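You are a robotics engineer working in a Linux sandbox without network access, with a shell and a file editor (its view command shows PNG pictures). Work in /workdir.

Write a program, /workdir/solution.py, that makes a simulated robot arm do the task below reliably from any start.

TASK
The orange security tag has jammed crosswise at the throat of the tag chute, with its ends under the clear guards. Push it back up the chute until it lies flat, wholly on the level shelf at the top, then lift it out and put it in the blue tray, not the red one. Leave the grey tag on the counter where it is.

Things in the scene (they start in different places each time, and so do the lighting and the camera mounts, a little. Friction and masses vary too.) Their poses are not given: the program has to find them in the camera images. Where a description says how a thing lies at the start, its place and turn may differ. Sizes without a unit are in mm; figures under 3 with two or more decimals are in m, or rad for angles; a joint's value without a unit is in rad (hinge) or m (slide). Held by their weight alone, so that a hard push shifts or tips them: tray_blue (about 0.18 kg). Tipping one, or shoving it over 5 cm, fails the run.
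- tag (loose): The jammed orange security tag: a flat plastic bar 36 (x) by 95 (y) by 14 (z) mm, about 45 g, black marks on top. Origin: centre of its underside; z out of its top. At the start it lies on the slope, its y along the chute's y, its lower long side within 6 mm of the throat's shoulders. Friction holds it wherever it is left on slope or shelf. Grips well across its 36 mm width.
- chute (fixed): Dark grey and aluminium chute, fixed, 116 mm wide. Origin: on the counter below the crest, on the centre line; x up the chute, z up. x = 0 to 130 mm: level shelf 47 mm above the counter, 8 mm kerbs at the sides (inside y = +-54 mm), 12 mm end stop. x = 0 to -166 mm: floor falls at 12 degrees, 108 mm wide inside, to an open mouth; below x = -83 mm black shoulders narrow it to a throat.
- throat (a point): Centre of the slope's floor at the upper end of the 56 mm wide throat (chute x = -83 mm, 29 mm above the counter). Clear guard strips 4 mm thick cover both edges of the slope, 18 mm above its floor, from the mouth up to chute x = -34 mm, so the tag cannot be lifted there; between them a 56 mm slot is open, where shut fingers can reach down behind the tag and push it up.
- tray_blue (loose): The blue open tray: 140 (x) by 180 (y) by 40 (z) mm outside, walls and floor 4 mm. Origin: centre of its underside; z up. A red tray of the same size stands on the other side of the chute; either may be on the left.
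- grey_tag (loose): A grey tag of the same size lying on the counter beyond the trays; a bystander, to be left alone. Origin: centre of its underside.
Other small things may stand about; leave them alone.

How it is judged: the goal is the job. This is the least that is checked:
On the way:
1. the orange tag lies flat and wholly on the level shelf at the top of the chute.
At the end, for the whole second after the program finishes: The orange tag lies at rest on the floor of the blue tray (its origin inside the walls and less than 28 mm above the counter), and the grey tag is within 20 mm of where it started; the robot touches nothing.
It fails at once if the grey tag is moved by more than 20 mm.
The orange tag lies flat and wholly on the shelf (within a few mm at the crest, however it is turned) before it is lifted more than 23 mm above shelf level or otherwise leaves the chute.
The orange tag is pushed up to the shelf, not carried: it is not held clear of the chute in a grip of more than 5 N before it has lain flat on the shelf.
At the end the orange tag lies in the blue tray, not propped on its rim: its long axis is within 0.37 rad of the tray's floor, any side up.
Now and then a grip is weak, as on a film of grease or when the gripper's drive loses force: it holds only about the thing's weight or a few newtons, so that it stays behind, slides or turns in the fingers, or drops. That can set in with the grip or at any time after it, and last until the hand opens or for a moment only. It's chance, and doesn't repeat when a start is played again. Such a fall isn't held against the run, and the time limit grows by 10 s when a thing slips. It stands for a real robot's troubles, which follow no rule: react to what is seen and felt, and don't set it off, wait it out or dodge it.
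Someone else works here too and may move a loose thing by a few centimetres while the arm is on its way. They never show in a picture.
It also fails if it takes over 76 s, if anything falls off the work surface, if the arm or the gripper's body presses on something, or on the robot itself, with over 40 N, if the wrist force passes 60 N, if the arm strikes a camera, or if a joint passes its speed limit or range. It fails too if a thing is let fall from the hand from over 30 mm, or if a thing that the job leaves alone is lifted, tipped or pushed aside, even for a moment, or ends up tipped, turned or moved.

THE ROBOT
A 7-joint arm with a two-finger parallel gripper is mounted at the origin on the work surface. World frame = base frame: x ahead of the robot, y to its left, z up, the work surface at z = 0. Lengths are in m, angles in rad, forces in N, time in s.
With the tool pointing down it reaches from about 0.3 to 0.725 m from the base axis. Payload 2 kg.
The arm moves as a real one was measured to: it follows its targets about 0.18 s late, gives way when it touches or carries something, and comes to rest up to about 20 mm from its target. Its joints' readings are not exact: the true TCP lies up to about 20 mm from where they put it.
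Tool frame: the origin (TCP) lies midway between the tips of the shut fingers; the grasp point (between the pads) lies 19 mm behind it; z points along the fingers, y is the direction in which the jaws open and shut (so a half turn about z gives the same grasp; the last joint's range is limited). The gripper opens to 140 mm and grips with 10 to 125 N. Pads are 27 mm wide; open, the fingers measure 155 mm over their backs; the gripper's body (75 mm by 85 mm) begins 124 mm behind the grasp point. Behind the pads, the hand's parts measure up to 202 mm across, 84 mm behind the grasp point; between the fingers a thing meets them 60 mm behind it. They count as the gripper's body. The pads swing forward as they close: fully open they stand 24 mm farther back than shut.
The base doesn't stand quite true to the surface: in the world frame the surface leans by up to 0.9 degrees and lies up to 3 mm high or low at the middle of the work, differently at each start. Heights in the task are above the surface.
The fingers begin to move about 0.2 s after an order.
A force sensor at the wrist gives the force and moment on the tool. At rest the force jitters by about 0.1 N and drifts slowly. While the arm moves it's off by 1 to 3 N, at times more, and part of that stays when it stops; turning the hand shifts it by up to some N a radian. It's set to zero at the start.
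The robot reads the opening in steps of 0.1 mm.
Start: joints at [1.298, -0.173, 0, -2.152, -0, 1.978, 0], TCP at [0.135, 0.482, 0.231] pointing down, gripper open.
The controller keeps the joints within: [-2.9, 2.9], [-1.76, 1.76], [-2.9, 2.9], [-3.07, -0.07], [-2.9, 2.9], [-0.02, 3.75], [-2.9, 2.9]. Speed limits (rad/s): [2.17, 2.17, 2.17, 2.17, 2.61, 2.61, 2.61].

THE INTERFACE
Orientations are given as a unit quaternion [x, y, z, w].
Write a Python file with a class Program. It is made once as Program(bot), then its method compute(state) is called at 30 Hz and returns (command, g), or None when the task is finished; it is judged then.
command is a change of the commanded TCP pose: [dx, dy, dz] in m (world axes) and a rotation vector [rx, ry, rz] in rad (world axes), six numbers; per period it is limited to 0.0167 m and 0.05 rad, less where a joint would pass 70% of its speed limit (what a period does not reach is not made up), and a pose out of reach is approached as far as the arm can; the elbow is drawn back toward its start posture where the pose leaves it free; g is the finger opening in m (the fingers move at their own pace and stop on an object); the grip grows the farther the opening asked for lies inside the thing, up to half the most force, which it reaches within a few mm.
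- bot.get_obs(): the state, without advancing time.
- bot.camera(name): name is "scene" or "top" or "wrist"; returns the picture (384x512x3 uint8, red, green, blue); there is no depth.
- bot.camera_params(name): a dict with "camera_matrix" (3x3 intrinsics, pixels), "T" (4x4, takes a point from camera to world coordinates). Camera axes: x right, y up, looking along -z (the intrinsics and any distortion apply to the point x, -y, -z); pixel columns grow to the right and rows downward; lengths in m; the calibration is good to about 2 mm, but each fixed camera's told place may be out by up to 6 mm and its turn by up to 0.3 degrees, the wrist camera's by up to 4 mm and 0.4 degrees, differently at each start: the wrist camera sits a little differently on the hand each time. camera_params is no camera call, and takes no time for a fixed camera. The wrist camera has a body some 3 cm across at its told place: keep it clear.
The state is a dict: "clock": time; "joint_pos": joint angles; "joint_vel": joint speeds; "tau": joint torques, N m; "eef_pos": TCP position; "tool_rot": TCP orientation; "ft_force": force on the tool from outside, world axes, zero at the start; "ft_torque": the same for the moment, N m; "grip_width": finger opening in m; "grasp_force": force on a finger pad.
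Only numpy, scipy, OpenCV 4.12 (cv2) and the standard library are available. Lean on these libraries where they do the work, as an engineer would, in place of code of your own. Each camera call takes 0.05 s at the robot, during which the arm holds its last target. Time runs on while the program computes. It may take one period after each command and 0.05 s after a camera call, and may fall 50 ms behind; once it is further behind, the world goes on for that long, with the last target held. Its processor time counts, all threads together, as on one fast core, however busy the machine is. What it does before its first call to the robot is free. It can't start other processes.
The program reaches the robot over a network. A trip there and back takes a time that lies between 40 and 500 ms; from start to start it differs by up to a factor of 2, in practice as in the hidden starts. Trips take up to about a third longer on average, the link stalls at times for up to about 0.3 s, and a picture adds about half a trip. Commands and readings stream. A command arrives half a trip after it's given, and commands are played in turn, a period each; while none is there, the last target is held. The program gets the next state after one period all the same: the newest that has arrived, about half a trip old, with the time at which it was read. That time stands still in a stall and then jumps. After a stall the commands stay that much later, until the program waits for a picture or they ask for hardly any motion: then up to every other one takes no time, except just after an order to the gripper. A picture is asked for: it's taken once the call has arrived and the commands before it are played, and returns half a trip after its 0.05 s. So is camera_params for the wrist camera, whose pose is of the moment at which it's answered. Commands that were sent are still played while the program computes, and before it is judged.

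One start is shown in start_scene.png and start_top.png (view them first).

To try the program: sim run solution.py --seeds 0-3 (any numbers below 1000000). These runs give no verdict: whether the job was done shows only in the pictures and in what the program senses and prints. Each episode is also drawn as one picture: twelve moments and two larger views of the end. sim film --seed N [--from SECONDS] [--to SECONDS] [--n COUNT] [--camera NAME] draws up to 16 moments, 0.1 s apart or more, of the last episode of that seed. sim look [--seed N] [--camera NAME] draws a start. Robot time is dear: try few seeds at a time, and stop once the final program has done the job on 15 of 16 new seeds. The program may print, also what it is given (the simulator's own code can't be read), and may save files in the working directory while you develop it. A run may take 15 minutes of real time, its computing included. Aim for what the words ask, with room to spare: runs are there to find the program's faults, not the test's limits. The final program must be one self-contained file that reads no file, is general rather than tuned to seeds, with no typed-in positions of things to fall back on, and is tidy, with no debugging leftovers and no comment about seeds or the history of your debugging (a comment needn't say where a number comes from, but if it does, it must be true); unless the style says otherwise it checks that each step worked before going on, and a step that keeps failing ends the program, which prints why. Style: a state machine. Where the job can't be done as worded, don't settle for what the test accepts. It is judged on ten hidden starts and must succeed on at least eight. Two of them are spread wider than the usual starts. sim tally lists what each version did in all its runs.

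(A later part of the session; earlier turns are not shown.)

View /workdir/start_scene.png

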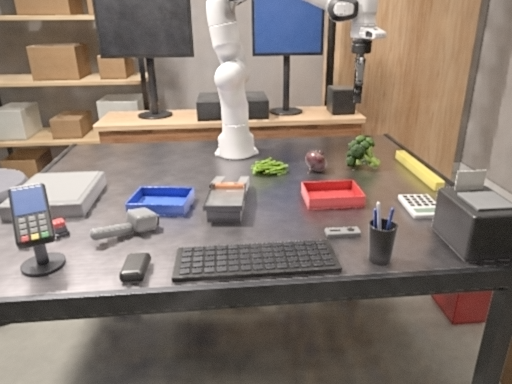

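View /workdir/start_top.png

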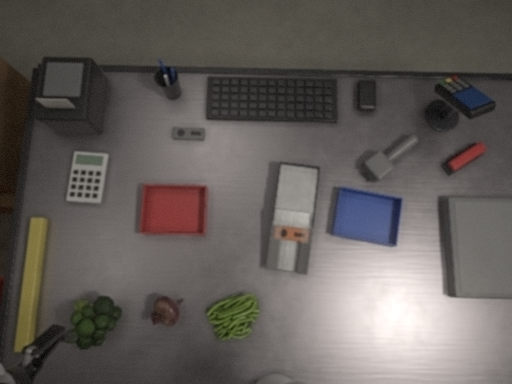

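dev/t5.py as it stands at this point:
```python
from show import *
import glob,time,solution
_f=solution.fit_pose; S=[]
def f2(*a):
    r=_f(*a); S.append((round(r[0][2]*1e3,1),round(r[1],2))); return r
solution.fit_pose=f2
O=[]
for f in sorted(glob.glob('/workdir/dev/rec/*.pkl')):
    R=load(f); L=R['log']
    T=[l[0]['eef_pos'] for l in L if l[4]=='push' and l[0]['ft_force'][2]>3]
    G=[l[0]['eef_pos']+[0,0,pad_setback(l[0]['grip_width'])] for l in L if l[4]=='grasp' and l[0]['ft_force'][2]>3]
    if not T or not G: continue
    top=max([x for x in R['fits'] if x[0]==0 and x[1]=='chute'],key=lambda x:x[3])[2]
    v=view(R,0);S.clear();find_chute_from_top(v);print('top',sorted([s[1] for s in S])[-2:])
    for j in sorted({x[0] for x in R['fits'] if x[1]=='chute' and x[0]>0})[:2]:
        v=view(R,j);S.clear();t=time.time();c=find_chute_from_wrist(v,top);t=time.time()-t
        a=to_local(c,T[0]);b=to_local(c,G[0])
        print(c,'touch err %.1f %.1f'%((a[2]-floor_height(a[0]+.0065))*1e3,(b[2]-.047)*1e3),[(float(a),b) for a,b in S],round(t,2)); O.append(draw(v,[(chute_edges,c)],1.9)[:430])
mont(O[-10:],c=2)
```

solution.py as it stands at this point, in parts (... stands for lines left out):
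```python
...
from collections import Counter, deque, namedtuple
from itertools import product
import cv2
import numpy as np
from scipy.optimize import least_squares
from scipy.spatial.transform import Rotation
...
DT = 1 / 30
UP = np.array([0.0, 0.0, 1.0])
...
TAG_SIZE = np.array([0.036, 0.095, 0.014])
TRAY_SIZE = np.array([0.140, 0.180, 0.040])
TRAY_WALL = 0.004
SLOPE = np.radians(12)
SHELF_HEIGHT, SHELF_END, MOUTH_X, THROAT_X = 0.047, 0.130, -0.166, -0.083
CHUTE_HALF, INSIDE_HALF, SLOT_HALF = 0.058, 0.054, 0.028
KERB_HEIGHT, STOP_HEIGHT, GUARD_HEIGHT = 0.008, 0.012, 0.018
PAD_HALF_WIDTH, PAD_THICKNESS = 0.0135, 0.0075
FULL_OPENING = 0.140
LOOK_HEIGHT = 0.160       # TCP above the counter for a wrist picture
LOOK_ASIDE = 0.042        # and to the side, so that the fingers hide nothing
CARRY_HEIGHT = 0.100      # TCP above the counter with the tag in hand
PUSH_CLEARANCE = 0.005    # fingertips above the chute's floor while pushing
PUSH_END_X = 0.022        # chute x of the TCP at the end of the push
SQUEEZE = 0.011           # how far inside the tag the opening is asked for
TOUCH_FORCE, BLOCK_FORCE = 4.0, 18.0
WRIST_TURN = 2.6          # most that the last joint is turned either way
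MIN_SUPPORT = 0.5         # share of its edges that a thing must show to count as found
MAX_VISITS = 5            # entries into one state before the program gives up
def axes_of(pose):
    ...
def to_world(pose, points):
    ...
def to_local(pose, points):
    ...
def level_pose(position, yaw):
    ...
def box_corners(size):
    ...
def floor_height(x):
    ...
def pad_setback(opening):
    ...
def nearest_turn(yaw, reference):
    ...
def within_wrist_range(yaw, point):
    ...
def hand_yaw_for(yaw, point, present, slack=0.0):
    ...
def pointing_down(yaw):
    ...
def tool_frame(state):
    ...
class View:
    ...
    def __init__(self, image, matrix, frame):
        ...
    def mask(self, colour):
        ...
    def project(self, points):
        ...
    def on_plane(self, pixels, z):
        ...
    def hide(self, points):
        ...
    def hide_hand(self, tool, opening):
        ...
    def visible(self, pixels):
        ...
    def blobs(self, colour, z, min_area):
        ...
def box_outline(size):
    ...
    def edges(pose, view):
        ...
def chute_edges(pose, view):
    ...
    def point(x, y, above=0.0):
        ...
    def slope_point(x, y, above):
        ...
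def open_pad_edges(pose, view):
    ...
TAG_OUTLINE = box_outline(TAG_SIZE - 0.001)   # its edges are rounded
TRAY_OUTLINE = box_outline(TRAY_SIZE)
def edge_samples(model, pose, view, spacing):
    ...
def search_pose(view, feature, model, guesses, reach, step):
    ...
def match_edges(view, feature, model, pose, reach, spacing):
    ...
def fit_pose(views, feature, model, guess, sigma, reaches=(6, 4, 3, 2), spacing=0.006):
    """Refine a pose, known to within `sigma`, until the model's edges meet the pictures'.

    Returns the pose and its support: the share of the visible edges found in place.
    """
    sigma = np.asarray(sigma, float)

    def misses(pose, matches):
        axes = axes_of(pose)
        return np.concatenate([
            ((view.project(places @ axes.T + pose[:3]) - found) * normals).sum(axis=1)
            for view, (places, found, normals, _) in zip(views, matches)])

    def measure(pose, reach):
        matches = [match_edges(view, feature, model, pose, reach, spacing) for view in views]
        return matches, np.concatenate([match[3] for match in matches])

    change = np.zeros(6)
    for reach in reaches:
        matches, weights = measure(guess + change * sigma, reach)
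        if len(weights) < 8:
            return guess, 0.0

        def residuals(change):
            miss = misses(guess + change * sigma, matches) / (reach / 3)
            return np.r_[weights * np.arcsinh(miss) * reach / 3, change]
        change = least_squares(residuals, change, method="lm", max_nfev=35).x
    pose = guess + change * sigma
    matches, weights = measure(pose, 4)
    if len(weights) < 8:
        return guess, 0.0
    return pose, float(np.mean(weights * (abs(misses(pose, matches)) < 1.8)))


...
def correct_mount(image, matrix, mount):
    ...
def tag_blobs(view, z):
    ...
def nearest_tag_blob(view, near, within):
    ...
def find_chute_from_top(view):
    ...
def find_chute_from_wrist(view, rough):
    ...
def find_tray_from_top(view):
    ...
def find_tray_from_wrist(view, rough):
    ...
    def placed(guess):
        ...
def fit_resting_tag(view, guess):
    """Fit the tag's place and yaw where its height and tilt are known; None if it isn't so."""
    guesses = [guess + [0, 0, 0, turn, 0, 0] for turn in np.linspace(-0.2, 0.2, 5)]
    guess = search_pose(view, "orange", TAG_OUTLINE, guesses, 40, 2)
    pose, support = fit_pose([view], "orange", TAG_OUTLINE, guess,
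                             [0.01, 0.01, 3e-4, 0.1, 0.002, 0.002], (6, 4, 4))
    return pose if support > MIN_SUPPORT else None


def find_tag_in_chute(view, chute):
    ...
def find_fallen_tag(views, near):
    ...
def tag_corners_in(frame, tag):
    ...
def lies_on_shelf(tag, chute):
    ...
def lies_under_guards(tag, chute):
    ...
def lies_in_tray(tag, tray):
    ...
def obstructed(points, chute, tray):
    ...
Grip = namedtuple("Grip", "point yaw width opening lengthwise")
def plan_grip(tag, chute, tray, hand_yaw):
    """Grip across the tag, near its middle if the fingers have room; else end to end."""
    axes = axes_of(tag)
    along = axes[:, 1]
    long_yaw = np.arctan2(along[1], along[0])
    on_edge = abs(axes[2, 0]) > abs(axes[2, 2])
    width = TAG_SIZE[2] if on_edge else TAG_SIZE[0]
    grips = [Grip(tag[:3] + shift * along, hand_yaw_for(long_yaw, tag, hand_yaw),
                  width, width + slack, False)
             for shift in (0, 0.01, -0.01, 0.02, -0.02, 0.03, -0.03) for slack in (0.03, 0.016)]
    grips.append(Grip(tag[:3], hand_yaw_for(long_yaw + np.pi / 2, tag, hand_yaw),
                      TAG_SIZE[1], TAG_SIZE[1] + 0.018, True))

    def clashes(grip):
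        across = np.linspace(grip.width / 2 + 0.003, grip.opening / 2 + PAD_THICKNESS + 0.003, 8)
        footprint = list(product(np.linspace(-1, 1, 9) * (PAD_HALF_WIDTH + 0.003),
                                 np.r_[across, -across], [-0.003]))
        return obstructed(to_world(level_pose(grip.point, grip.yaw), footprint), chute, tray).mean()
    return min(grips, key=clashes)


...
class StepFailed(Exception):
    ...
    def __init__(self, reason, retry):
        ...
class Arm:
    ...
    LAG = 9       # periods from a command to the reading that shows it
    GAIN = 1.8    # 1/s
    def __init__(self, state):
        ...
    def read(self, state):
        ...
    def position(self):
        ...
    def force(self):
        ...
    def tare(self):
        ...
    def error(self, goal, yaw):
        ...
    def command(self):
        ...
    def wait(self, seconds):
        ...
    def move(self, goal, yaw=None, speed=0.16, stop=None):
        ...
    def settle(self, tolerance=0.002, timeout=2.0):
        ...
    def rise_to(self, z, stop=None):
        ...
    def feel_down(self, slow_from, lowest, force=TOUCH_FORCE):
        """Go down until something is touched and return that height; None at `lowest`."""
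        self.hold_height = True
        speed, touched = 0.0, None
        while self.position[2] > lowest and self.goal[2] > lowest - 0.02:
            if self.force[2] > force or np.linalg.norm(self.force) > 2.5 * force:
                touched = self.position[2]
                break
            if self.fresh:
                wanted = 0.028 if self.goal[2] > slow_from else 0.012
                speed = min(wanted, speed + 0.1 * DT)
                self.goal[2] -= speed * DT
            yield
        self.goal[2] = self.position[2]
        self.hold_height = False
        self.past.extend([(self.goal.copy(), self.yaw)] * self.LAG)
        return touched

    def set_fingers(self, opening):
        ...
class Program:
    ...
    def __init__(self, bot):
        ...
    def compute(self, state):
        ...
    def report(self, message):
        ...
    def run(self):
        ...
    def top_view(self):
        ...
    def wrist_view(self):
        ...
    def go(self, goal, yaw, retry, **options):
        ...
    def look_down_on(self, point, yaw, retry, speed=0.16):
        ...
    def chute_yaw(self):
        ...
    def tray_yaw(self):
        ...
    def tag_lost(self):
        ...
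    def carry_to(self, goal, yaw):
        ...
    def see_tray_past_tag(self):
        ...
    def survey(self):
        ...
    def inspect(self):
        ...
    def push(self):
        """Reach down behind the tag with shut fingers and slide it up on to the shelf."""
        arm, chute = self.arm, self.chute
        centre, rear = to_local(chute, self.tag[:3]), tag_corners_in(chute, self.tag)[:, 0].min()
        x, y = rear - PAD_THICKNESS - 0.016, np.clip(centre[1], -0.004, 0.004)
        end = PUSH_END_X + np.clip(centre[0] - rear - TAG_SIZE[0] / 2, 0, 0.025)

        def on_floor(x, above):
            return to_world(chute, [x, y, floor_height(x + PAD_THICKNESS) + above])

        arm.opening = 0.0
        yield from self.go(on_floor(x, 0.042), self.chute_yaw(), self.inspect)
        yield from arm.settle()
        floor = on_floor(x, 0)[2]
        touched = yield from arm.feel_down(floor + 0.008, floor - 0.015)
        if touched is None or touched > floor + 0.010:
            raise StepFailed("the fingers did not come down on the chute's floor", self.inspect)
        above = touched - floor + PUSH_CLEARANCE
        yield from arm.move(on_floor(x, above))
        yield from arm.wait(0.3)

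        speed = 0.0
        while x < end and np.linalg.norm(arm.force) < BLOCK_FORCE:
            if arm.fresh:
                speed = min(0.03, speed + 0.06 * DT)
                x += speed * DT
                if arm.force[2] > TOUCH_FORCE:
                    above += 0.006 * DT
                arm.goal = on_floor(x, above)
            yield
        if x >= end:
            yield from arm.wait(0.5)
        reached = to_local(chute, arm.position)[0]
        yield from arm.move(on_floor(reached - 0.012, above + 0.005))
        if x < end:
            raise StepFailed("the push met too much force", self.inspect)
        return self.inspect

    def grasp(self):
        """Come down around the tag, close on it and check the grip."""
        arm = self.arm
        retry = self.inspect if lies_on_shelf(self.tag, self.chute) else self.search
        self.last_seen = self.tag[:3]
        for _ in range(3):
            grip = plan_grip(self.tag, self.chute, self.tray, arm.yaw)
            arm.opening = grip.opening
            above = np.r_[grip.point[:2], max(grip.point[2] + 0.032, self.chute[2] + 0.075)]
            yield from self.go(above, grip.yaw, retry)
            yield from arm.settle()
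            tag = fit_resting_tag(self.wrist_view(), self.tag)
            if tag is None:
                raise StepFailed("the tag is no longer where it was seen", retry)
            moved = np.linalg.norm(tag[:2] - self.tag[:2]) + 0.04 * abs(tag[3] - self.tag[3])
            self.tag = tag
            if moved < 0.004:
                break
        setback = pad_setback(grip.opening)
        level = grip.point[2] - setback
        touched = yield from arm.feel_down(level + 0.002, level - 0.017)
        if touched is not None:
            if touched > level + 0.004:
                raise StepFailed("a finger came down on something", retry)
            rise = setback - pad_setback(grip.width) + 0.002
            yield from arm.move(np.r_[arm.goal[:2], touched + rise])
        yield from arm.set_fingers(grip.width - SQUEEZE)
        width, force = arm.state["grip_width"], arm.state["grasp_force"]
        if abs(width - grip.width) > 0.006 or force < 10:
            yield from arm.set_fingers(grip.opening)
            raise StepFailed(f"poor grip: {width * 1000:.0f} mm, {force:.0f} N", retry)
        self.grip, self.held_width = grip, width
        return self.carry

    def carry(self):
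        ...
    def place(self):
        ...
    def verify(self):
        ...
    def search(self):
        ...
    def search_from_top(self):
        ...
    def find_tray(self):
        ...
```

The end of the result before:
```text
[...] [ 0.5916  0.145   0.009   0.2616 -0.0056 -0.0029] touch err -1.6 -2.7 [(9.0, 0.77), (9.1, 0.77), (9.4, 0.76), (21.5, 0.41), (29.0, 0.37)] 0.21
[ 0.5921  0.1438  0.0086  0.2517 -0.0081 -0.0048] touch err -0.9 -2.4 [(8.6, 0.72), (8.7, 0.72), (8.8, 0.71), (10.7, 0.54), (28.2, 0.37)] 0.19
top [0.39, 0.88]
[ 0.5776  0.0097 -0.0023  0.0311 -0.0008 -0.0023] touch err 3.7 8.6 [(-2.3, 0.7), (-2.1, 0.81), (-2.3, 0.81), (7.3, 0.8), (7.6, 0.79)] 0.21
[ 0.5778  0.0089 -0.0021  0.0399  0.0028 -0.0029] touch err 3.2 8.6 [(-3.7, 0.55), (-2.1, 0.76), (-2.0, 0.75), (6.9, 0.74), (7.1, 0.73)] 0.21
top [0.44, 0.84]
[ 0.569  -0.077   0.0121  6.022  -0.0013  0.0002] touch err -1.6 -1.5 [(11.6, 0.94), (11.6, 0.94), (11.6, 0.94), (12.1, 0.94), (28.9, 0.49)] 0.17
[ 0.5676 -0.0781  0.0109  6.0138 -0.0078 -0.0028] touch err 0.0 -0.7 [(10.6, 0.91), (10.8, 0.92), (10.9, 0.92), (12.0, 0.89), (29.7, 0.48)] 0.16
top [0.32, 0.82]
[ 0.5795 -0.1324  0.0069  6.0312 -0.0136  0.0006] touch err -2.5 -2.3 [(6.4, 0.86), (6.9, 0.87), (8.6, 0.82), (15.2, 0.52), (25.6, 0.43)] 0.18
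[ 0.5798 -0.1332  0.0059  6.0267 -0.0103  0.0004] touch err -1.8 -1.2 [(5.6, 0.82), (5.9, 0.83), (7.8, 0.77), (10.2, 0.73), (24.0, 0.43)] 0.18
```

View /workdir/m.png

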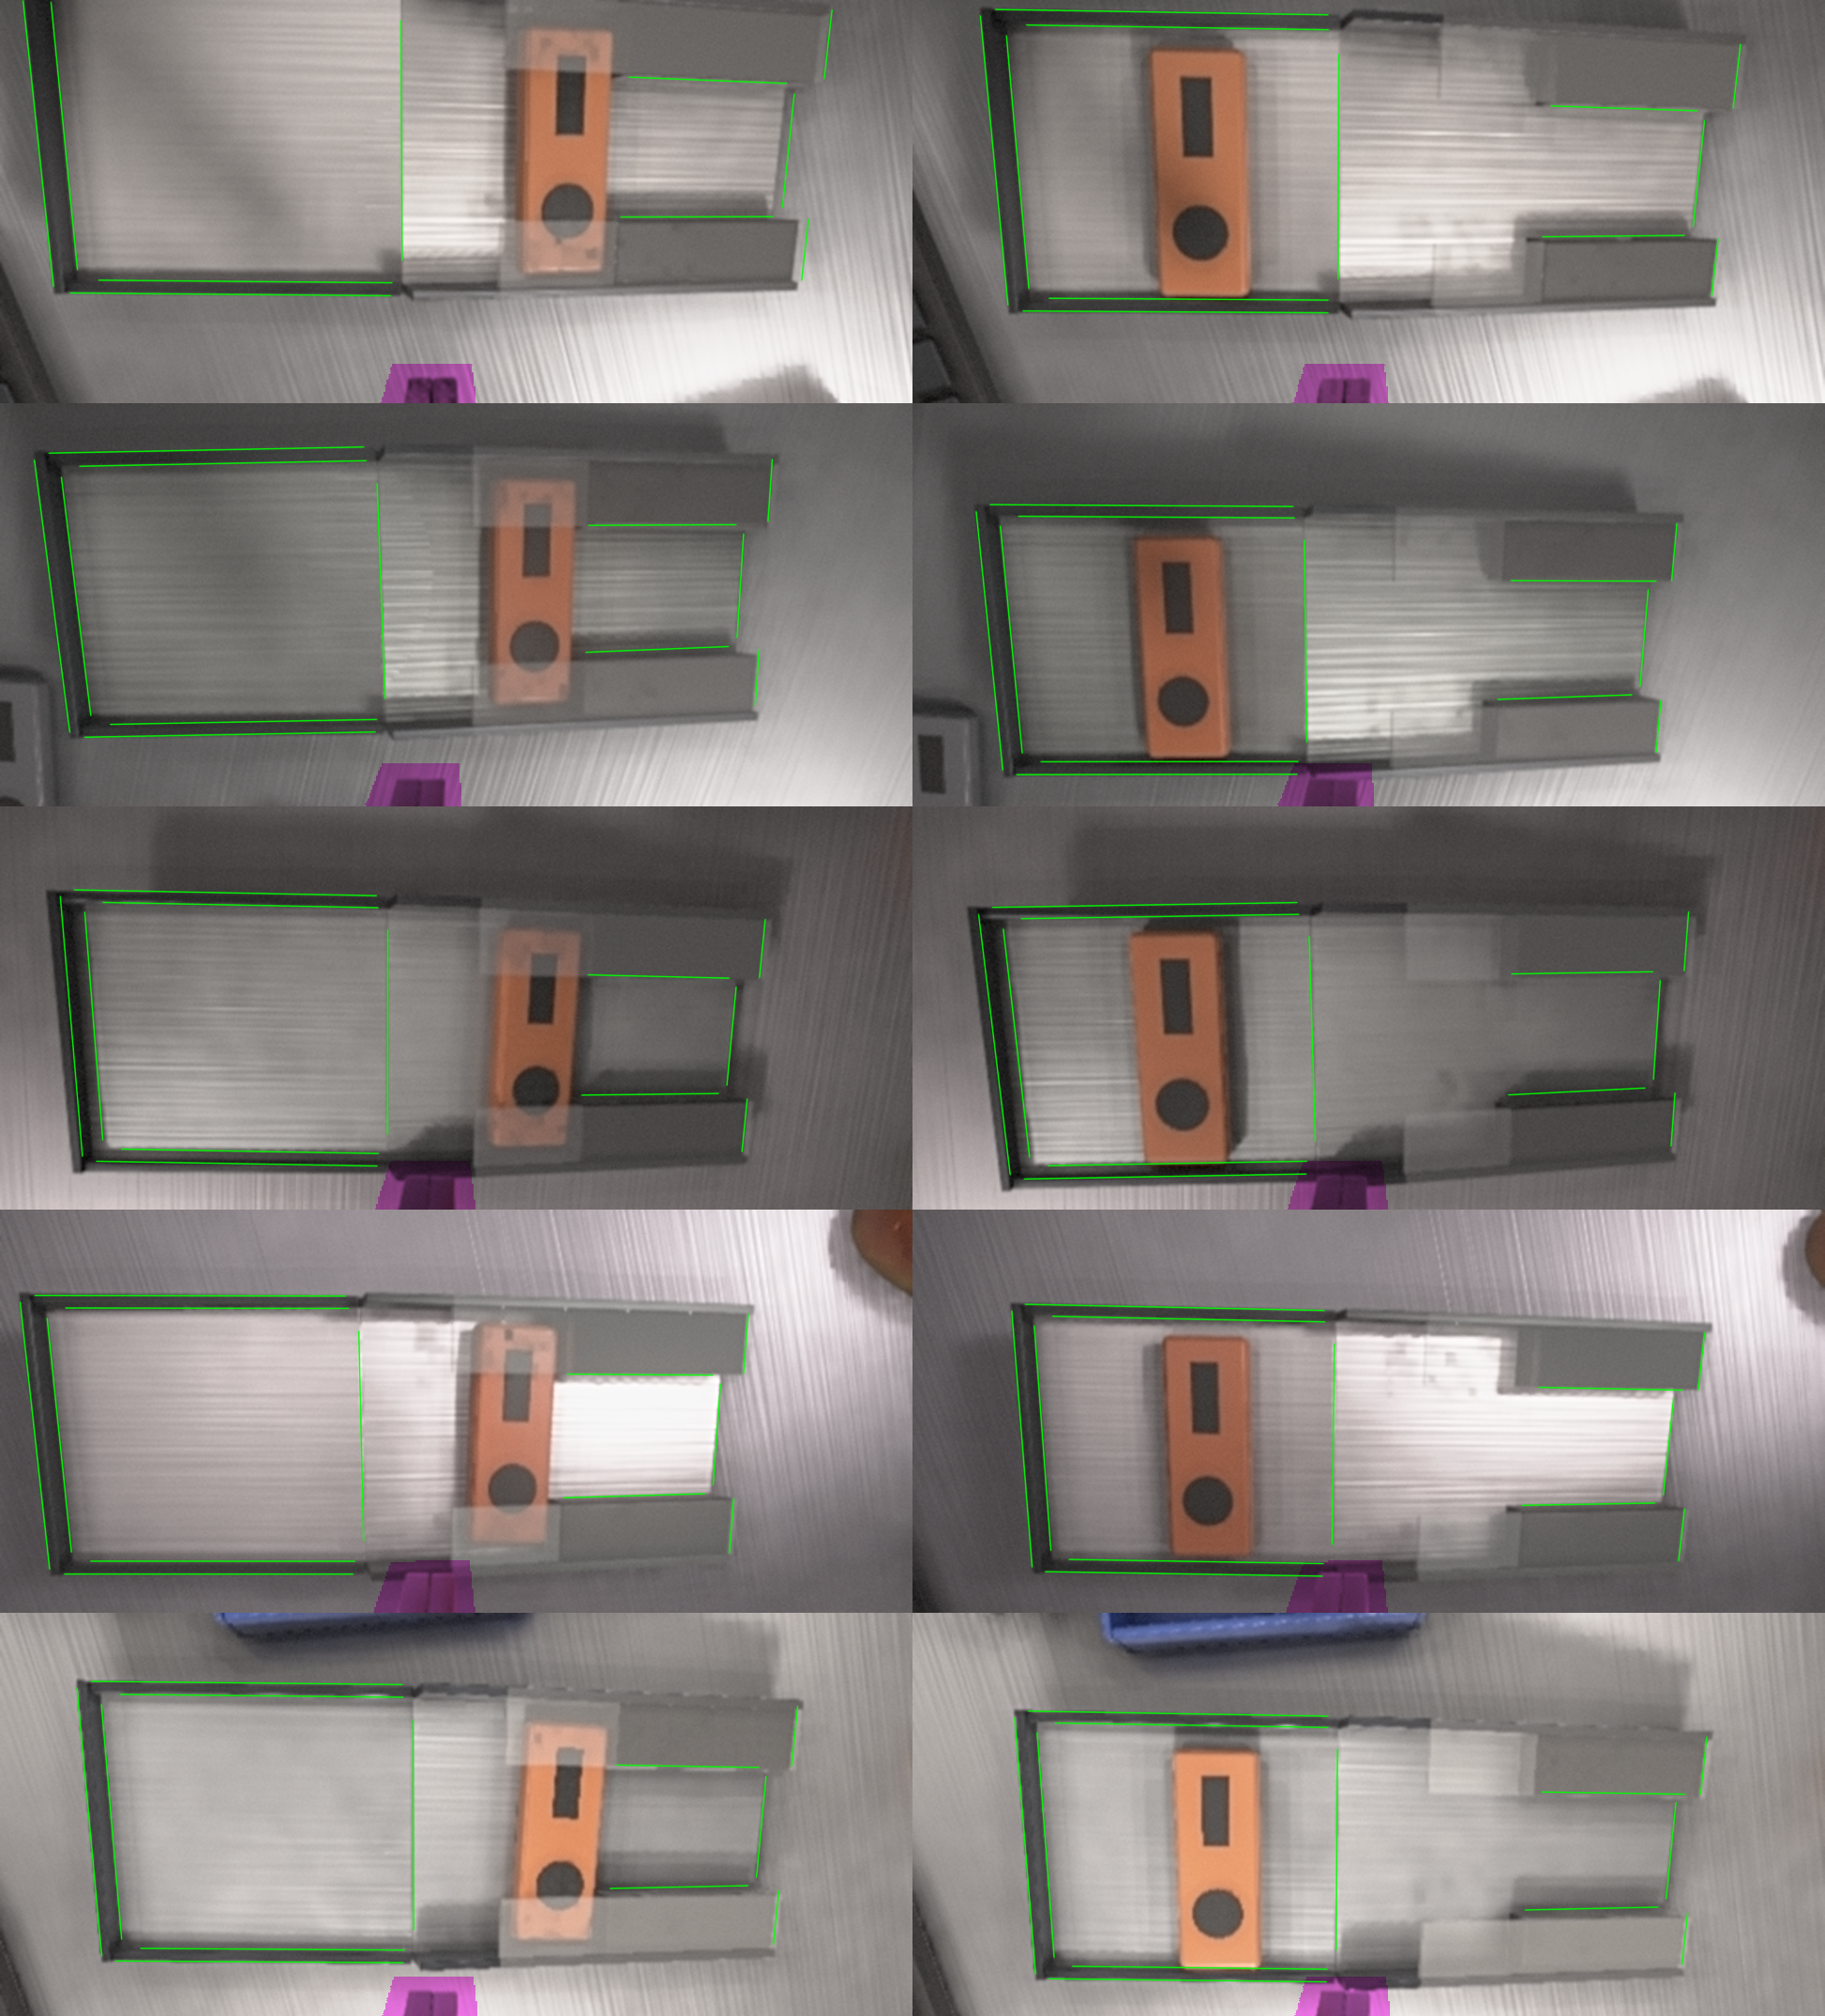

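```bash
cd /workdir; sed -i 's/matches, weights = measure(pose, 4)/matches, weights = measure(pose, 2 * reaches[-1] + 3)/' solution.py; python3 dev/t5.py
```

```text
top [0.25, 0.87]
[0.6094 0.0057 0.0147 5.98   0.0003 0.0022] touch err -6.2 -4.5 [(10.5, 0.73), (11.0, 0.77), (14.7, 0.79), (16.3, 0.77), (31.3, 0.48)] 0.16
[ 0.6105  0.0052  0.011   5.9699 -0.017  -0.0008] touch err -0.5 -1.7 [(9.8, 0.79), (11.0, 0.85), (13.1, 0.75), (13.4, 0.75), (27.6, 0.4)] 0.18
top [0.45, 0.81]
[ 0.5916  0.145   0.009   0.2616 -0.0056 -0.0029] touch err -1.6 -2.7 [(9.0, 0.74), (9.1, 0.73), (9.4, 0.72), (21.5, 0.36), (29.0, 0.32)] 0.2
[ 0.5921  0.1438  0.0087  0.2516 -0.0081 -0.0048] touch err -0.9 -2.4 [(8.6, 0.68), (8.7, 0.68), (8.8, 0.66), (10.7, 0.43), (28.2, 0.35)] 0.17
top [0.31, 0.83]
[ 0.5776  0.0097 -0.0023  0.0311 -0.0008 -0.0023] touch err 3.7 8.6 [(-2.3, 0.48), (-2.1, 0.71), (-2.3, 0.75), (7.3, 0.73), (7.6, 0.73)] 0.18
[ 0.5778  0.009  -0.002   0.0396  0.0024 -0.0028] touch err 3.2 8.5 [(-3.7, 0.36), (-2.1, 0.65), (-2.0, 0.66), (6.9, 0.6), (7.1, 0.6)] 0.2
top [0.42, 0.82]
[ 0.569  -0.077   0.0121  6.022  -0.0013  0.0002] touch err -1.6 -1.5 [(11.6, 0.93), (11.6, 0.93), (11.6, 0.93), (12.1, 0.93), (28.9, 0.44)] 0.17
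[ 0.5677 -0.0781  0.0108  6.0138 -0.0076 -0.0026] touch err 0.1 -0.6 [(10.6, 0.87), (10.8, 0.88), (10.9, 0.87), (12.0, 0.82), (29.7, 0.36)] 0.17
top [0.25, 0.81]
[ 0.5795 -0.1324  0.0069  6.0312 -0.0136  0.0006] touch err -2.5 -2.3 [(6.4, 0.84), (6.9, 0.85), (8.6, 0.79), (15.2, 0.48), (25.6, 0.37)] 0.18
[ 0.5798 -0.1332  0.0059  6.0267 -0.0103  0.0004] touch err -1.8 -1.2 [(5.6, 0.79), (5.9, 0.79), (7.8, 0.73), (10.2, 0.69), (24.0, 0.35)] 0.18
```

```bash
cd /workdir; python3 - <<'E'
s=open('solution.py').read()
def rep(a,b,n=1):
    global s
    assert s.count(a)==n,(a,s.count(a)); s=s.replace(a,b)
rep("measure(pose, 2 * reaches[-1] + 3)","measure(pose, 4)")
rep("[0.01, 0.01, 3e-4, 0.1, 0.002, 0.002]","[0.01, 0.01, 0.001, 0.1, 0.002, 0.002]")
rep("floor + 0.008, floor - 0.015)\n        if touched is None or touched > floor + 0.010:","floor + 0.010, floor - 0.018)\n        if touched is None or touched > floor + 0.012:")
rep("level + 0.002, level - 0.017)","level + 0.002, level - 0.021)")
rep("touched > level + 0.004","touched > level + 0.009")
rep("for slack in (0.03, 0.016)]","\n             for slack in (0.04, 0.028, 0.016)]")
rep("0.03, -0.03) \n","0.03, -0.03)\n")
rep('''                wanted = 0.028 if self.goal[2] > slow_from else 0.012
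                speed = min(wanted, speed + 0.1 * DT)
''','''                astray = np.linalg.norm(self.goal[:2] - self.position[:2]) > 0.005
                wanted = 0.006 if astray else 0.028 if self.goal[2] > slow_from else 0.012
                speed = min(wanted, speed + 0.06 * DT)
''')
open('solution.py','w').write(s)
E
cat > dev/drop.py <<'E'
_Q=Program
class Program(_Q):
    n=None
    def hook(s,st,r):
        if r is None: return r
        if s.n is None and s.cur=='carry':
            a=s.arm.goal
            if not hasattr(s,'mode'):
                s.mode=MODES[min(MODES,key=lambda k:abs(k-_REC['fits'][[f[3]>.6 for f in _REC['fits']].index(True)][2][0]))]; print('MODE',s.mode)
            kind,d=s.mode
            t=to_local(s.tray,a); c=to_local(s.chute,a)
            if {'chute':abs(c[1])>d,'rim':max(abs(t[0])-.07,abs(t[1])-.09)<d,'lift':c[2]>.05+d}[kind]: s.n=0; print('DROP',st['clock'])
        if s.n is not None and s.n<5:
            s.n+=1; return r[0],.042
        return r
E
(cat solution.py dev/wrap.py dev/drop.py; echo "MODES={.6047:('chute',.04),.5731:('rim',.02),.5788:('rim',.05),.5658:('chute',.11),.553:('rim',.035)}") > dev/rund.py; sim run dev/rund.py --seeds 0-4 | grep -v -e 'pads' -e drawn
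```

```text
seed 0: ran (59.55 s, 0.78 s of it while the program computed)
  peaks (forces smoothed over 0.04 s; joint_speed as a share of its limit): {'wrist_N': 6.53, 'joint_speed': 0.29}
  printed:
      0.0 s  survey
             chute [ 0.6048  0.0165  0.0006  5.9992 -0.0006 -0.0004] 0.88
             tray [ 0.441  -0.2657  0.0186  2.9465  0.0012 -0.0001] 0.99
      0.0 s  inspect
             chute [ 0.6112  0.005   0.0109  5.9728 -0.0099 -0.0009] 0.8
             chute [ 0.6109  0.0054  0.0115  5.9745 -0.0179  0.0011] 0.86
             chute [ 0.6099  0.0055  0.0135  5.9745 -0.0078 -0.0012] 0.8
             chute [ 0.6098  0.0056  0.0139  5.9746 -0.0055 -0.0004] 0.8
             chute [ 0.6075  0.0031  0.0296  5.9611 -0.0077  0.0008] 0.37
             tag [ 0.5491  0.0281  0.0503  5.9935 -0.2094  0.    ] 0.93
      4.7 s  push
             touch 0.0339 slow_from 0.0451 xyerr [-0.      0.0005] F [-2.4165 -0.64    4.0161]
     16.2 s  inspect
             chute [ 0.6127  0.0037  0.0072  5.9653  0.0026 -0.0016] 0.71
             chute [ 0.6112  0.0046  0.0108  5.9695 -0.0176  0.0008] 0.9
             chute [ 0.6112  0.0047  0.0108  5.9695 -0.0178  0.0008] 0.9
             chute [ 0.6105  0.0047  0.0122  5.9694 -0.0105 -0.0016] 0.82
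             chute [ 0.61    0.0047  0.0134  5.9696 -0.0049 -0.0026] 0.83
             tag [ 0.6629 -0.0086  0.0675  5.9595 -0.0001  0.0003] 1.0
     18.1 s  grasp
             tag [ 0.6622 -0.0076  0.067   5.9704 -0.0001  0.0002] 1.0
             touch 0.0517 slow_from 0.064 xyerr [0.0007 0.0006] F [-1.7518 -0.0802  4.0315]
     26.2 s  carry
    MODE ('chute', 0.04)
    DROP 27.4417
     28.1 s  carry failed: the tag slipped out of the fingers
     28.1 s  search
             tag [ 0.5949 -0.1222  0.0259  2.6367  0.0071  0.0043] 0.99
             tag [ 0.5949 -0.1222  0.0259  2.6473 -0.2132 -0.0269] 0.97
             tag [ 0.5948 -0.1221  0.0261  2.6359 -0.001   0.0176] 0.99
             tag [ 0.5948 -0.1223  0.026   2.6331  0.4878 -0.0134] 0.99
             tag [ 0.5949 -0.1222  0.0259  2.6139  0.49   -0.0635] 0.97
             tag [ 0.5948 -0.1222  0.0262 -3.6323  0.4909  0.0276] 0.98
             tag [ 0.5949 -0.1224  0.0266  2.6486 -0.3146 -0.0268] 0.97
             tag [ 0.595  -0.1223  0.0262 -3.6068 -0.3223 -0.0858] 0.97
             tag [ 0.5948 -0.1224  0.0268  2.6206 -0.3041  0.0362] 0.98
     36.9 s  grasp
             tag [ 0.5936 -0.1205  0.0235  2.6354  0.4878 -0.0133] 0.89
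             touch 0.003 slow_from 0.0224 xyerr [-0.0001 -0.0004] F [-1.9239 -0.081   4.9561]
     46.1 s  carry
             tray [ 0.4398 -0.28    0.0252  2.9276 -0.0013  0.004 ] 1.0
     49.0 s  place
             tray [ 0.4396 -0.2788  0.0257  2.9279  0.003   0.0099] 0.99
             touch 0.0108 slow_from 0.0177 xyerr [-0.0001 -0.0002] F [-0.4636  0.6267  4.397 ]
     55.0 s  verify
             tray [ 0.4395 -0.2811  0.0268  2.9234  0.0034  0.0078] 1.0
             tag [ 0.4405 -0.2824  0.019   2.8858  0.     -0.    ] 1.0
     57.9 s  done: the tag lies in the blue tray
    /workdir/dev/rec/1799214968948.pkl
seed 1: ran (35.7 s, 0.9 s of it while the program computed)
  peaks (forces smoothed over 0.04 s; joint_speed as a share of its limit): {'wrist_N': 5.73, 'joint_speed': 0.37}
  printed:
      0.0 s  survey
             chute [ 0.3597  0.8467 -0.      1.5768 -0.0003  0.    ] 0.46
             chute [ 0.5736  0.1638 -0.0005  0.2531  0.0001 -0.0002] 0.81
             tray [ 0.5192  0.3849  0.0186 -0.0042 -0.0005 -0.0004] 0.99
      0.0 s  inspect
             chute [ 0.5918  0.145   0.0087  0.2603 -0.0061 -0.003 ] 0.76
             chute [ 0.5917  0.1451  0.0089  0.2602 -0.0058 -0.0028] 0.76
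             chute [ 0.5915  0.1451  0.0093  0.26   -0.0048 -0.0021] 0.75
             chute [ 0.593   0.139   0.0242  0.2727 -0.005  -0.0004] 0.33
             chute [ 0.591   0.1379  0.0291  0.2719  0.0012 -0.0011] 0.38
             tag [ 0.5281  0.1298  0.0476  0.2507 -0.2094  0.    ] 0.91
      4.2 s  push
             touch 0.0322 slow_from 0.0437 xyerr [-0.0005  0.0005] F [-1.8276 -0.7722  5.7896]
     16.1 s  inspect
             chute [ 0.5916  0.1425  0.0009  0.2538  0.009  -0.0016] 0.63
             chute [ 0.5924  0.1432  0.0084  0.2586 -0.0083 -0.0042] 0.69
             chute [ 0.5921  0.1439  0.0088  0.2505 -0.008  -0.0053] 0.69
             chute [ 0.592   0.1438  0.0089  0.2518 -0.0072 -0.0045] 0.67
             chute [0.5921 0.1387 0.0119 0.2677 0.0026 0.0011] 0.52
             tag [ 0.642   0.1586  0.0644  0.2564 -0.0001  0.0002] 0.99
     18.9 s  grasp
             tag [ 0.6402  0.1603  0.063   0.2616 -0.0001 -0.0001] 1.0
             touch 0.0482 slow_from 0.0608 xyerr [ 0.0004 -0.0001] F [-1.7563 -0.4422  4.0715]
     26.6 s  carry
    MODE ('rim', 0.02)
    DROP 28.0917
     28.6 s  carry failed: the tag slipped out of the fingers
     28.6 s  search
             tag [ 0.5715  0.3439  0.0198  2.9802  0.1331 -0.0221] 0.98
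             tag [ 0.5713  0.3438  0.0207  2.9824 -0.1006 -0.0188] 1.0
             tag [ 0.5715  0.3439  0.0199  2.9784  0.1393 -0.0041] 0.98
             tag [ 0.5711  0.3438  0.0208  2.9623  0.6083 -0.0371] 0.92
             tag [ 0.5712  0.3437  0.0207  2.9439  0.6034 -0.0787] 0.92
             tag [ 0.5712  0.3438  0.0209 -3.3015  0.5734  0.0059] 0.92
             tag [ 0.5714  0.3437  0.021   2.9885 -0.2724 -0.0226] 0.97
             tag [ 0.5714  0.3437  0.0209 -3.2853 -0.283  -0.0394] 0.98
             tag [ 0.5714  0.3445  0.0257  2.8383 -0.5007  0.2657] 0.68
             tray [ 0.5369  0.3696  0.027  -0.0053 -0.013  -0.0029] 0.99
     33.9 s  done: the tag lies in the blue tray
    /workdir/dev/rec/1799214949333.pkl
seed 2: ran (55.27 s, 0.92 s of it while the program computed)
  peaks (forces smoothed over 0.04 s; joint_speed as a share of its limit): {'wrist_N': 5.76, 'joint_speed': 0.35}; upsets: ['tray_blue was moved 19 mm at 12.8 s']
  printed:
      0.0 s  survey
             chute [ 0.5788 -0.119  -0.0001  6.0381 -0.0001  0.0002] 0.82
             tray [ 0.5576 -0.2992  0.0196  3.0102  0.0002  0.0002] 0.99
      0.0 s  inspect
             chute [ 0.5796 -0.1325  0.0065  6.0308 -0.0161 -0.0012] 0.86
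             chute [ 0.5795 -0.1324  0.0068  6.0309 -0.0145 -0.0001] 0.87
             chute [ 0.5787 -0.1323  0.0087  6.0296 -0.004  -0.0016] 0.82
             chute [ 0.5733 -0.1337  0.0194  6.0353 -0.0009  0.0016] 0.5
             chute [ 0.5764 -0.1361  0.0261  6.0355 -0.0009 -0.0004] 0.44
             tag [ 0.5172 -0.1135  0.0453  5.996  -0.2094 -0.    ] 0.92
      5.0 s  push
             touch 0.0281 slow_from 0.0407 xyerr [-0.0001  0.0003] F [-1.9138  0.0744  4.1679]
     16.6 s  inspect
             chute [ 0.5779 -0.1332  0.0023  6.0319 -0.0106 -0.0014] 0.6
             chute [ 0.5793 -0.1331  0.005   6.0253 -0.0112 -0.0009] 0.82
             chute [ 0.5793 -0.1331  0.0051  6.0254 -0.0113 -0.0009] 0.82
             chute [ 0.5783 -0.133   0.0072  6.0256 -0.0035 -0.0011] 0.75
             chute [ 0.5782 -0.133   0.0076  6.0245 -0.0018 -0.0024] 0.75
             tag [ 0.6302 -0.1421  0.0613  6.022  -0.0001  0.0003] 1.0
     18.6 s  grasp
             tag [ 0.6305 -0.1412  0.0609  6.0303 -0.0001  0.0001] 1.0
             touch 0.0468 slow_from 0.0578 xyerr [0.0004 0.0002] F [-1.6982  0.892   4.8369]
     26.0 s  carry
    MODE ('rim', 0.05)
    DROP 27.0
     27.5 s  carry failed: the tag slipped out of the fingers
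     27.5 s  search
             tag [ 0.6305 -0.173   0.0673  2.5178  0.0913  0.1455] 0.98
             tag [ 0.6305 -0.1731  0.0675  2.5168  0.0858  0.1382] 0.98
             tag [ 0.6306 -0.173   0.0674  2.5168  0.0835  0.1504] 0.98
             tag [ 0.6303 -0.1732  0.0688  2.5623  0.4172  0.1316] 0.95
             tag [ 0.6303 -0.1732  0.0688  2.5514  0.4336  0.0992] 0.95
             tag [ 0.6303 -0.1732  0.0688 -3.708   0.4431  0.1557] 0.96
             tag [ 0.6304 -0.1732  0.0692  2.479  -0.3262  0.0971] 0.96
             tag [ 0.6304 -0.1733  0.0682 -3.7861 -0.3542  0.0506] 0.95
             tag [ 0.6305 -0.1731  0.0693  2.4624 -0.3339  0.1345] 0.97
             tray [ 0.5712 -0.3281  0.0277  2.9798  0.0026  0.0106] 0.81
     32.8 s  grasp
             tag [ 0.63   -0.1719  0.0673  2.5194  0.0833  0.1511] 0.99
             touch 0.0544 slow_from 0.0653 xyerr [-0.001   0.0006] F [-2.0778  0.525   4.0502]
     41.1 s  carry
             tray [ 0.5711 -0.3246  0.0221  2.9901 -0.0001 -0.002 ] 0.92
     43.4 s  place
             tray [ 0.5703 -0.324   0.0219  2.9889  0.0002  0.0239] 0.97
             touch 0.0145 slow_from 0.0139 xyerr [0.     0.0004] F [-1.0663 -0.0049  4.0594]
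     51.0 s  verify
             tray [ 0.5695 -0.3272  0.0225  2.9851 -0.0002  0.0062] 1.0
             tag [ 0.5742 -0.32    0.0147  2.9961  0.     -0.0001] 1.0
     53.6 s  done: the tag lies in the blue tray
    /workdir/dev/rec/1799214969421.pkl
seed 3: ran (57.82 s, 0.88 s of it while the program computed)
  peaks (forces smoothed over 0.04 s; joint_speed as a share of its limit): {'wrist_N': 6.17, 'joint_speed': 0.41}; upsets: ['tray_blue was moved 25 mm at 6.0 s']
  printed:
      0.0 s  survey
             chute [ 0.196   0.3858  0.0002  1.9473 -0.0006 -0.0001] 0.39
             chute [ 0.5661  0.0168 -0.0004  0.0503 -0.0003  0.0004] 0.88
             tray [ 0.5502 -0.2678  0.0189  3.1524  0.0005 -0.0001] 0.99
      0.0 s  inspect
             chute [ 0.5781  0.0132 -0.0023  0.0425  0.0069 -0.0007] 0.68
             chute [ 0.5782  0.0098 -0.002   0.0309  0.0057 -0.0025] 0.77
             chute [ 0.5776  0.0098 -0.0022  0.03   -0.0013 -0.002 ] 0.81
             chute [ 0.578   0.0112  0.0072  0.0341 -0.0043 -0.0003] 0.8
             chute [ 0.5778  0.0111  0.0075  0.0339 -0.0057 -0.0006] 0.81
             tag [ 0.5128  0.009   0.0465  0.0087 -0.2094 -0.    ] 0.94
      4.5 s  push
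             touch 0.0269 slow_from 0.0424 xyerr [-0.0008 -0.0003] F [-1.7367  0.0884  4.4987]
     16.8 s  inspect
             chute [ 0.5761  0.0085 -0.0038  0.0361  0.002  -0.0026] 0.78
             chute [ 0.5783  0.009   0.0008  0.0253  0.0063 -0.0048] 0.72
             chute [ 0.5764  0.0101  0.0058  0.0309 -0.003  -0.0003] 0.71
             chute [ 0.5757  0.0099  0.0073  0.0299 -0.0044 -0.0015] 0.78
             chute [ 0.5701  0.0025  0.0208  0.0329 -0.0024  0.0013] 0.51
             tag [ 0.6304  0.0129  0.0624  0.03   -0.0002  0.0002] 1.0
     18.7 s  grasp
             tag [ 0.6305  0.014   0.0622  0.0326 -0.0002  0.0001] 1.0
             touch 0.048 slow_from 0.0589 xyerr [0.0003 0.0003] F [-1.737   0.3121  4.5332]
     25.8 s  carry
    MODE ('chute', 0.11)
    DROP 27.3333
     27.8 s  carry failed: the tag slipped out of the fingers
     27.8 s  search
             tag [ 0.5905 -0.1019  0.0104  1.0248  0.1573  0.0054] 0.97
             tag [ 0.5904 -0.1019  0.0106  1.0041  0.1675 -0.0532] 0.99
             tag [ 0.5905 -0.1019  0.0104  1.0256  0.1585  0.0099] 0.97
             tag [ 0.5904 -0.1019  0.011   1.0264  0.2219  0.0043] 0.97
             tag [ 0.5907 -0.1019  0.0103  0.9725  0.2332 -0.1194] 0.98
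             tag [ 0.5905 -0.1018  0.0121  1.0658  0.2992  0.109 ] 0.86
             tag [ 0.5904 -0.1018  0.01    1.0117 -0.5596  0.0307] 0.94
             tag [ 0.5906 -0.102   0.0099  1.0703 -0.5623 -0.1186] 0.92
             tag [ 0.5903 -0.1018  0.0101  0.9972 -0.5581  0.0578] 0.95
     33.0 s  grasp
             tag [ 0.5881 -0.1002  0.0131  1.0141  0.1679 -0.0533] 0.99
             touch -0.0015 slow_from 0.0071 xyerr [-0.0008  0.0003] F [-1.813   0.263   4.5186]
     44.0 s  carry
             tray [ 0.5416 -0.2577  0.021   3.1336  0.0018  0.0106] 1.0
     47.6 s  place
             tray [ 0.5414 -0.256   0.0222  3.1358  0.0063  0.0214] 0.98
             touch 0.0068 slow_from 0.0142 xyerr [-0.0002  0.0002] F [-1.1426  0.0869  4.2016]
     54.0 s  verify
             tray [ 0.5395 -0.26    0.0212  3.1355  0.0049  0.0135] 1.0
             tag [ 0.5427 -0.2575  0.0139  3.122  -0.      0.0001] 1.0
     56.2 s  done: the tag lies in the blue tray
    /workdir/dev/rec/1799214968120.pkl
seed 4: ran (58.92 s, 0.87 s of it while the program computed)
  peaks (forces smoothed over 0.04 s; joint_speed as a share of its limit): {'wrist_N': 6.0, 'joint_speed': 0.3}
  printed:
      0.0 s  survey
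             chute [ 0.3515  0.8228 -0.      1.5788 -0.0003  0.    ] 0.44
             chute [ 0.5535 -0.0649  0.0007  6.0318 -0.0003 -0.0003] 0.84
             tray [0.5593 0.4112 0.0181 3.1196 0.0007 0.0004] 0.99
      0.0 s  inspect
             chute [ 0.5693 -0.0771  0.0116  6.0216 -0.0025 -0.0004] 0.94
             chute [ 0.5693 -0.0771  0.0116  6.0217 -0.0027 -0.0004] 0.94
             chute [ 0.5692 -0.0771  0.0117  6.0217 -0.0031 -0.0004] 0.94
             chute [ 0.569  -0.077   0.0122  6.022  -0.0009 -0.    ] 0.95
             chute [ 0.5681 -0.0753  0.0287  6.03   -0.0046 -0.    ] 0.5
             tag [ 0.5057 -0.061   0.0514  5.9947 -0.2093 -0.    ] 0.86
      4.6 s  push
             touch 0.0357 slow_from 0.0475 xyerr [-0.0008  0.0001] F [-2.1305  0.297   5.9718]
     16.4 s  inspect
             chute [ 0.5677 -0.0781  0.0107  6.0137 -0.0076 -0.0022] 0.92
             chute [ 0.5677 -0.0781  0.0107  6.0137 -0.0077 -0.0026] 0.92
             chute [ 0.5677 -0.0781  0.0107  6.0137 -0.0076 -0.0027] 0.92
             chute [ 0.5676 -0.0781  0.0108  6.0138 -0.0077 -0.0026] 0.92
             chute [ 0.5712 -0.0795  0.0161  6.0143  0.0101 -0.008 ] 0.74
             tag [ 0.6198 -0.0911  0.0656  6.0145 -0.0001  0.0001] 1.0
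     18.3 s  grasp
             tag [ 0.6191 -0.0896  0.0653  6.0176 -0.0001 -0.0001] 1.0
             touch 0.0522 slow_from 0.0621 xyerr [0.0004 0.0006] F [-1.063   0.3177  4.5787]
     24.9 s  carry
    MODE ('rim', 0.035)
    DROP 27.625
     28.1 s  carry failed: the tag slipped out of the fingers
     28.1 s  search
             tag [ 0.5349  0.2533  0.0224  2.6851 -0.2322 -0.0613] 0.97
             tag [ 0.5349  0.2532  0.0223  2.6871 -0.2364 -0.0659] 0.97
             tag [ 0.5349  0.2533  0.0223  2.6815 -0.2316 -0.0501] 0.97
             tag [ 0.5348  0.2531  0.0221  2.6431  0.4819 -0.0619] 0.96
             tag [ 0.5349  0.2532  0.0221  2.6327  0.4772 -0.0838] 0.97
             tag [ 0.5347  0.2531  0.0224 -3.6232  0.4782 -0.0199] 0.96
             tag [ 0.5349  0.2531  0.0228  2.6864 -0.2916 -0.0583] 1.0
             tag [ 0.535   0.2532  0.0224 -3.5813 -0.2924 -0.0904] 0.99
             tag [ 0.5349  0.2533  0.0226  2.6693 -0.281  -0.0188] 0.97
             tray [ 0.5756  0.4133  0.0312  3.1158  0.     -0.0013] 0.91
     35.1 s  grasp
             tag [ 0.5322  0.2531  0.0212  2.6908 -0.2915 -0.0582] 0.95
             touch 0.0046 slow_from 0.0192 xyerr [0.0003 0.0002] F [-1.859  -0.6375  4.5273]
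     44.3 s  carry
             tray [0.5743 0.4061 0.0283 3.1176 0.0014 0.0027] 1.0
     47.8 s  place
             tray [ 0.5728  0.4072  0.0287  3.1186  0.0034 -0.001 ] 0.98
             touch 0.0148 slow_from 0.0207 xyerr [0.0007 0.0005] F [-0.5199 -0.4831  4.159 ]
     54.8 s  verify
             tray [ 0.5749  0.4061  0.0296  3.1118  0.0044 -0.004 ] 1.0
             tag [ 0.5811  0.4045  0.0217  3.0568  0.     -0.    ] 1.0
     57.3 s  done: the tag lies in the blue tray
    /workdir/dev/rec/1799215001703.pkl
5 run
```

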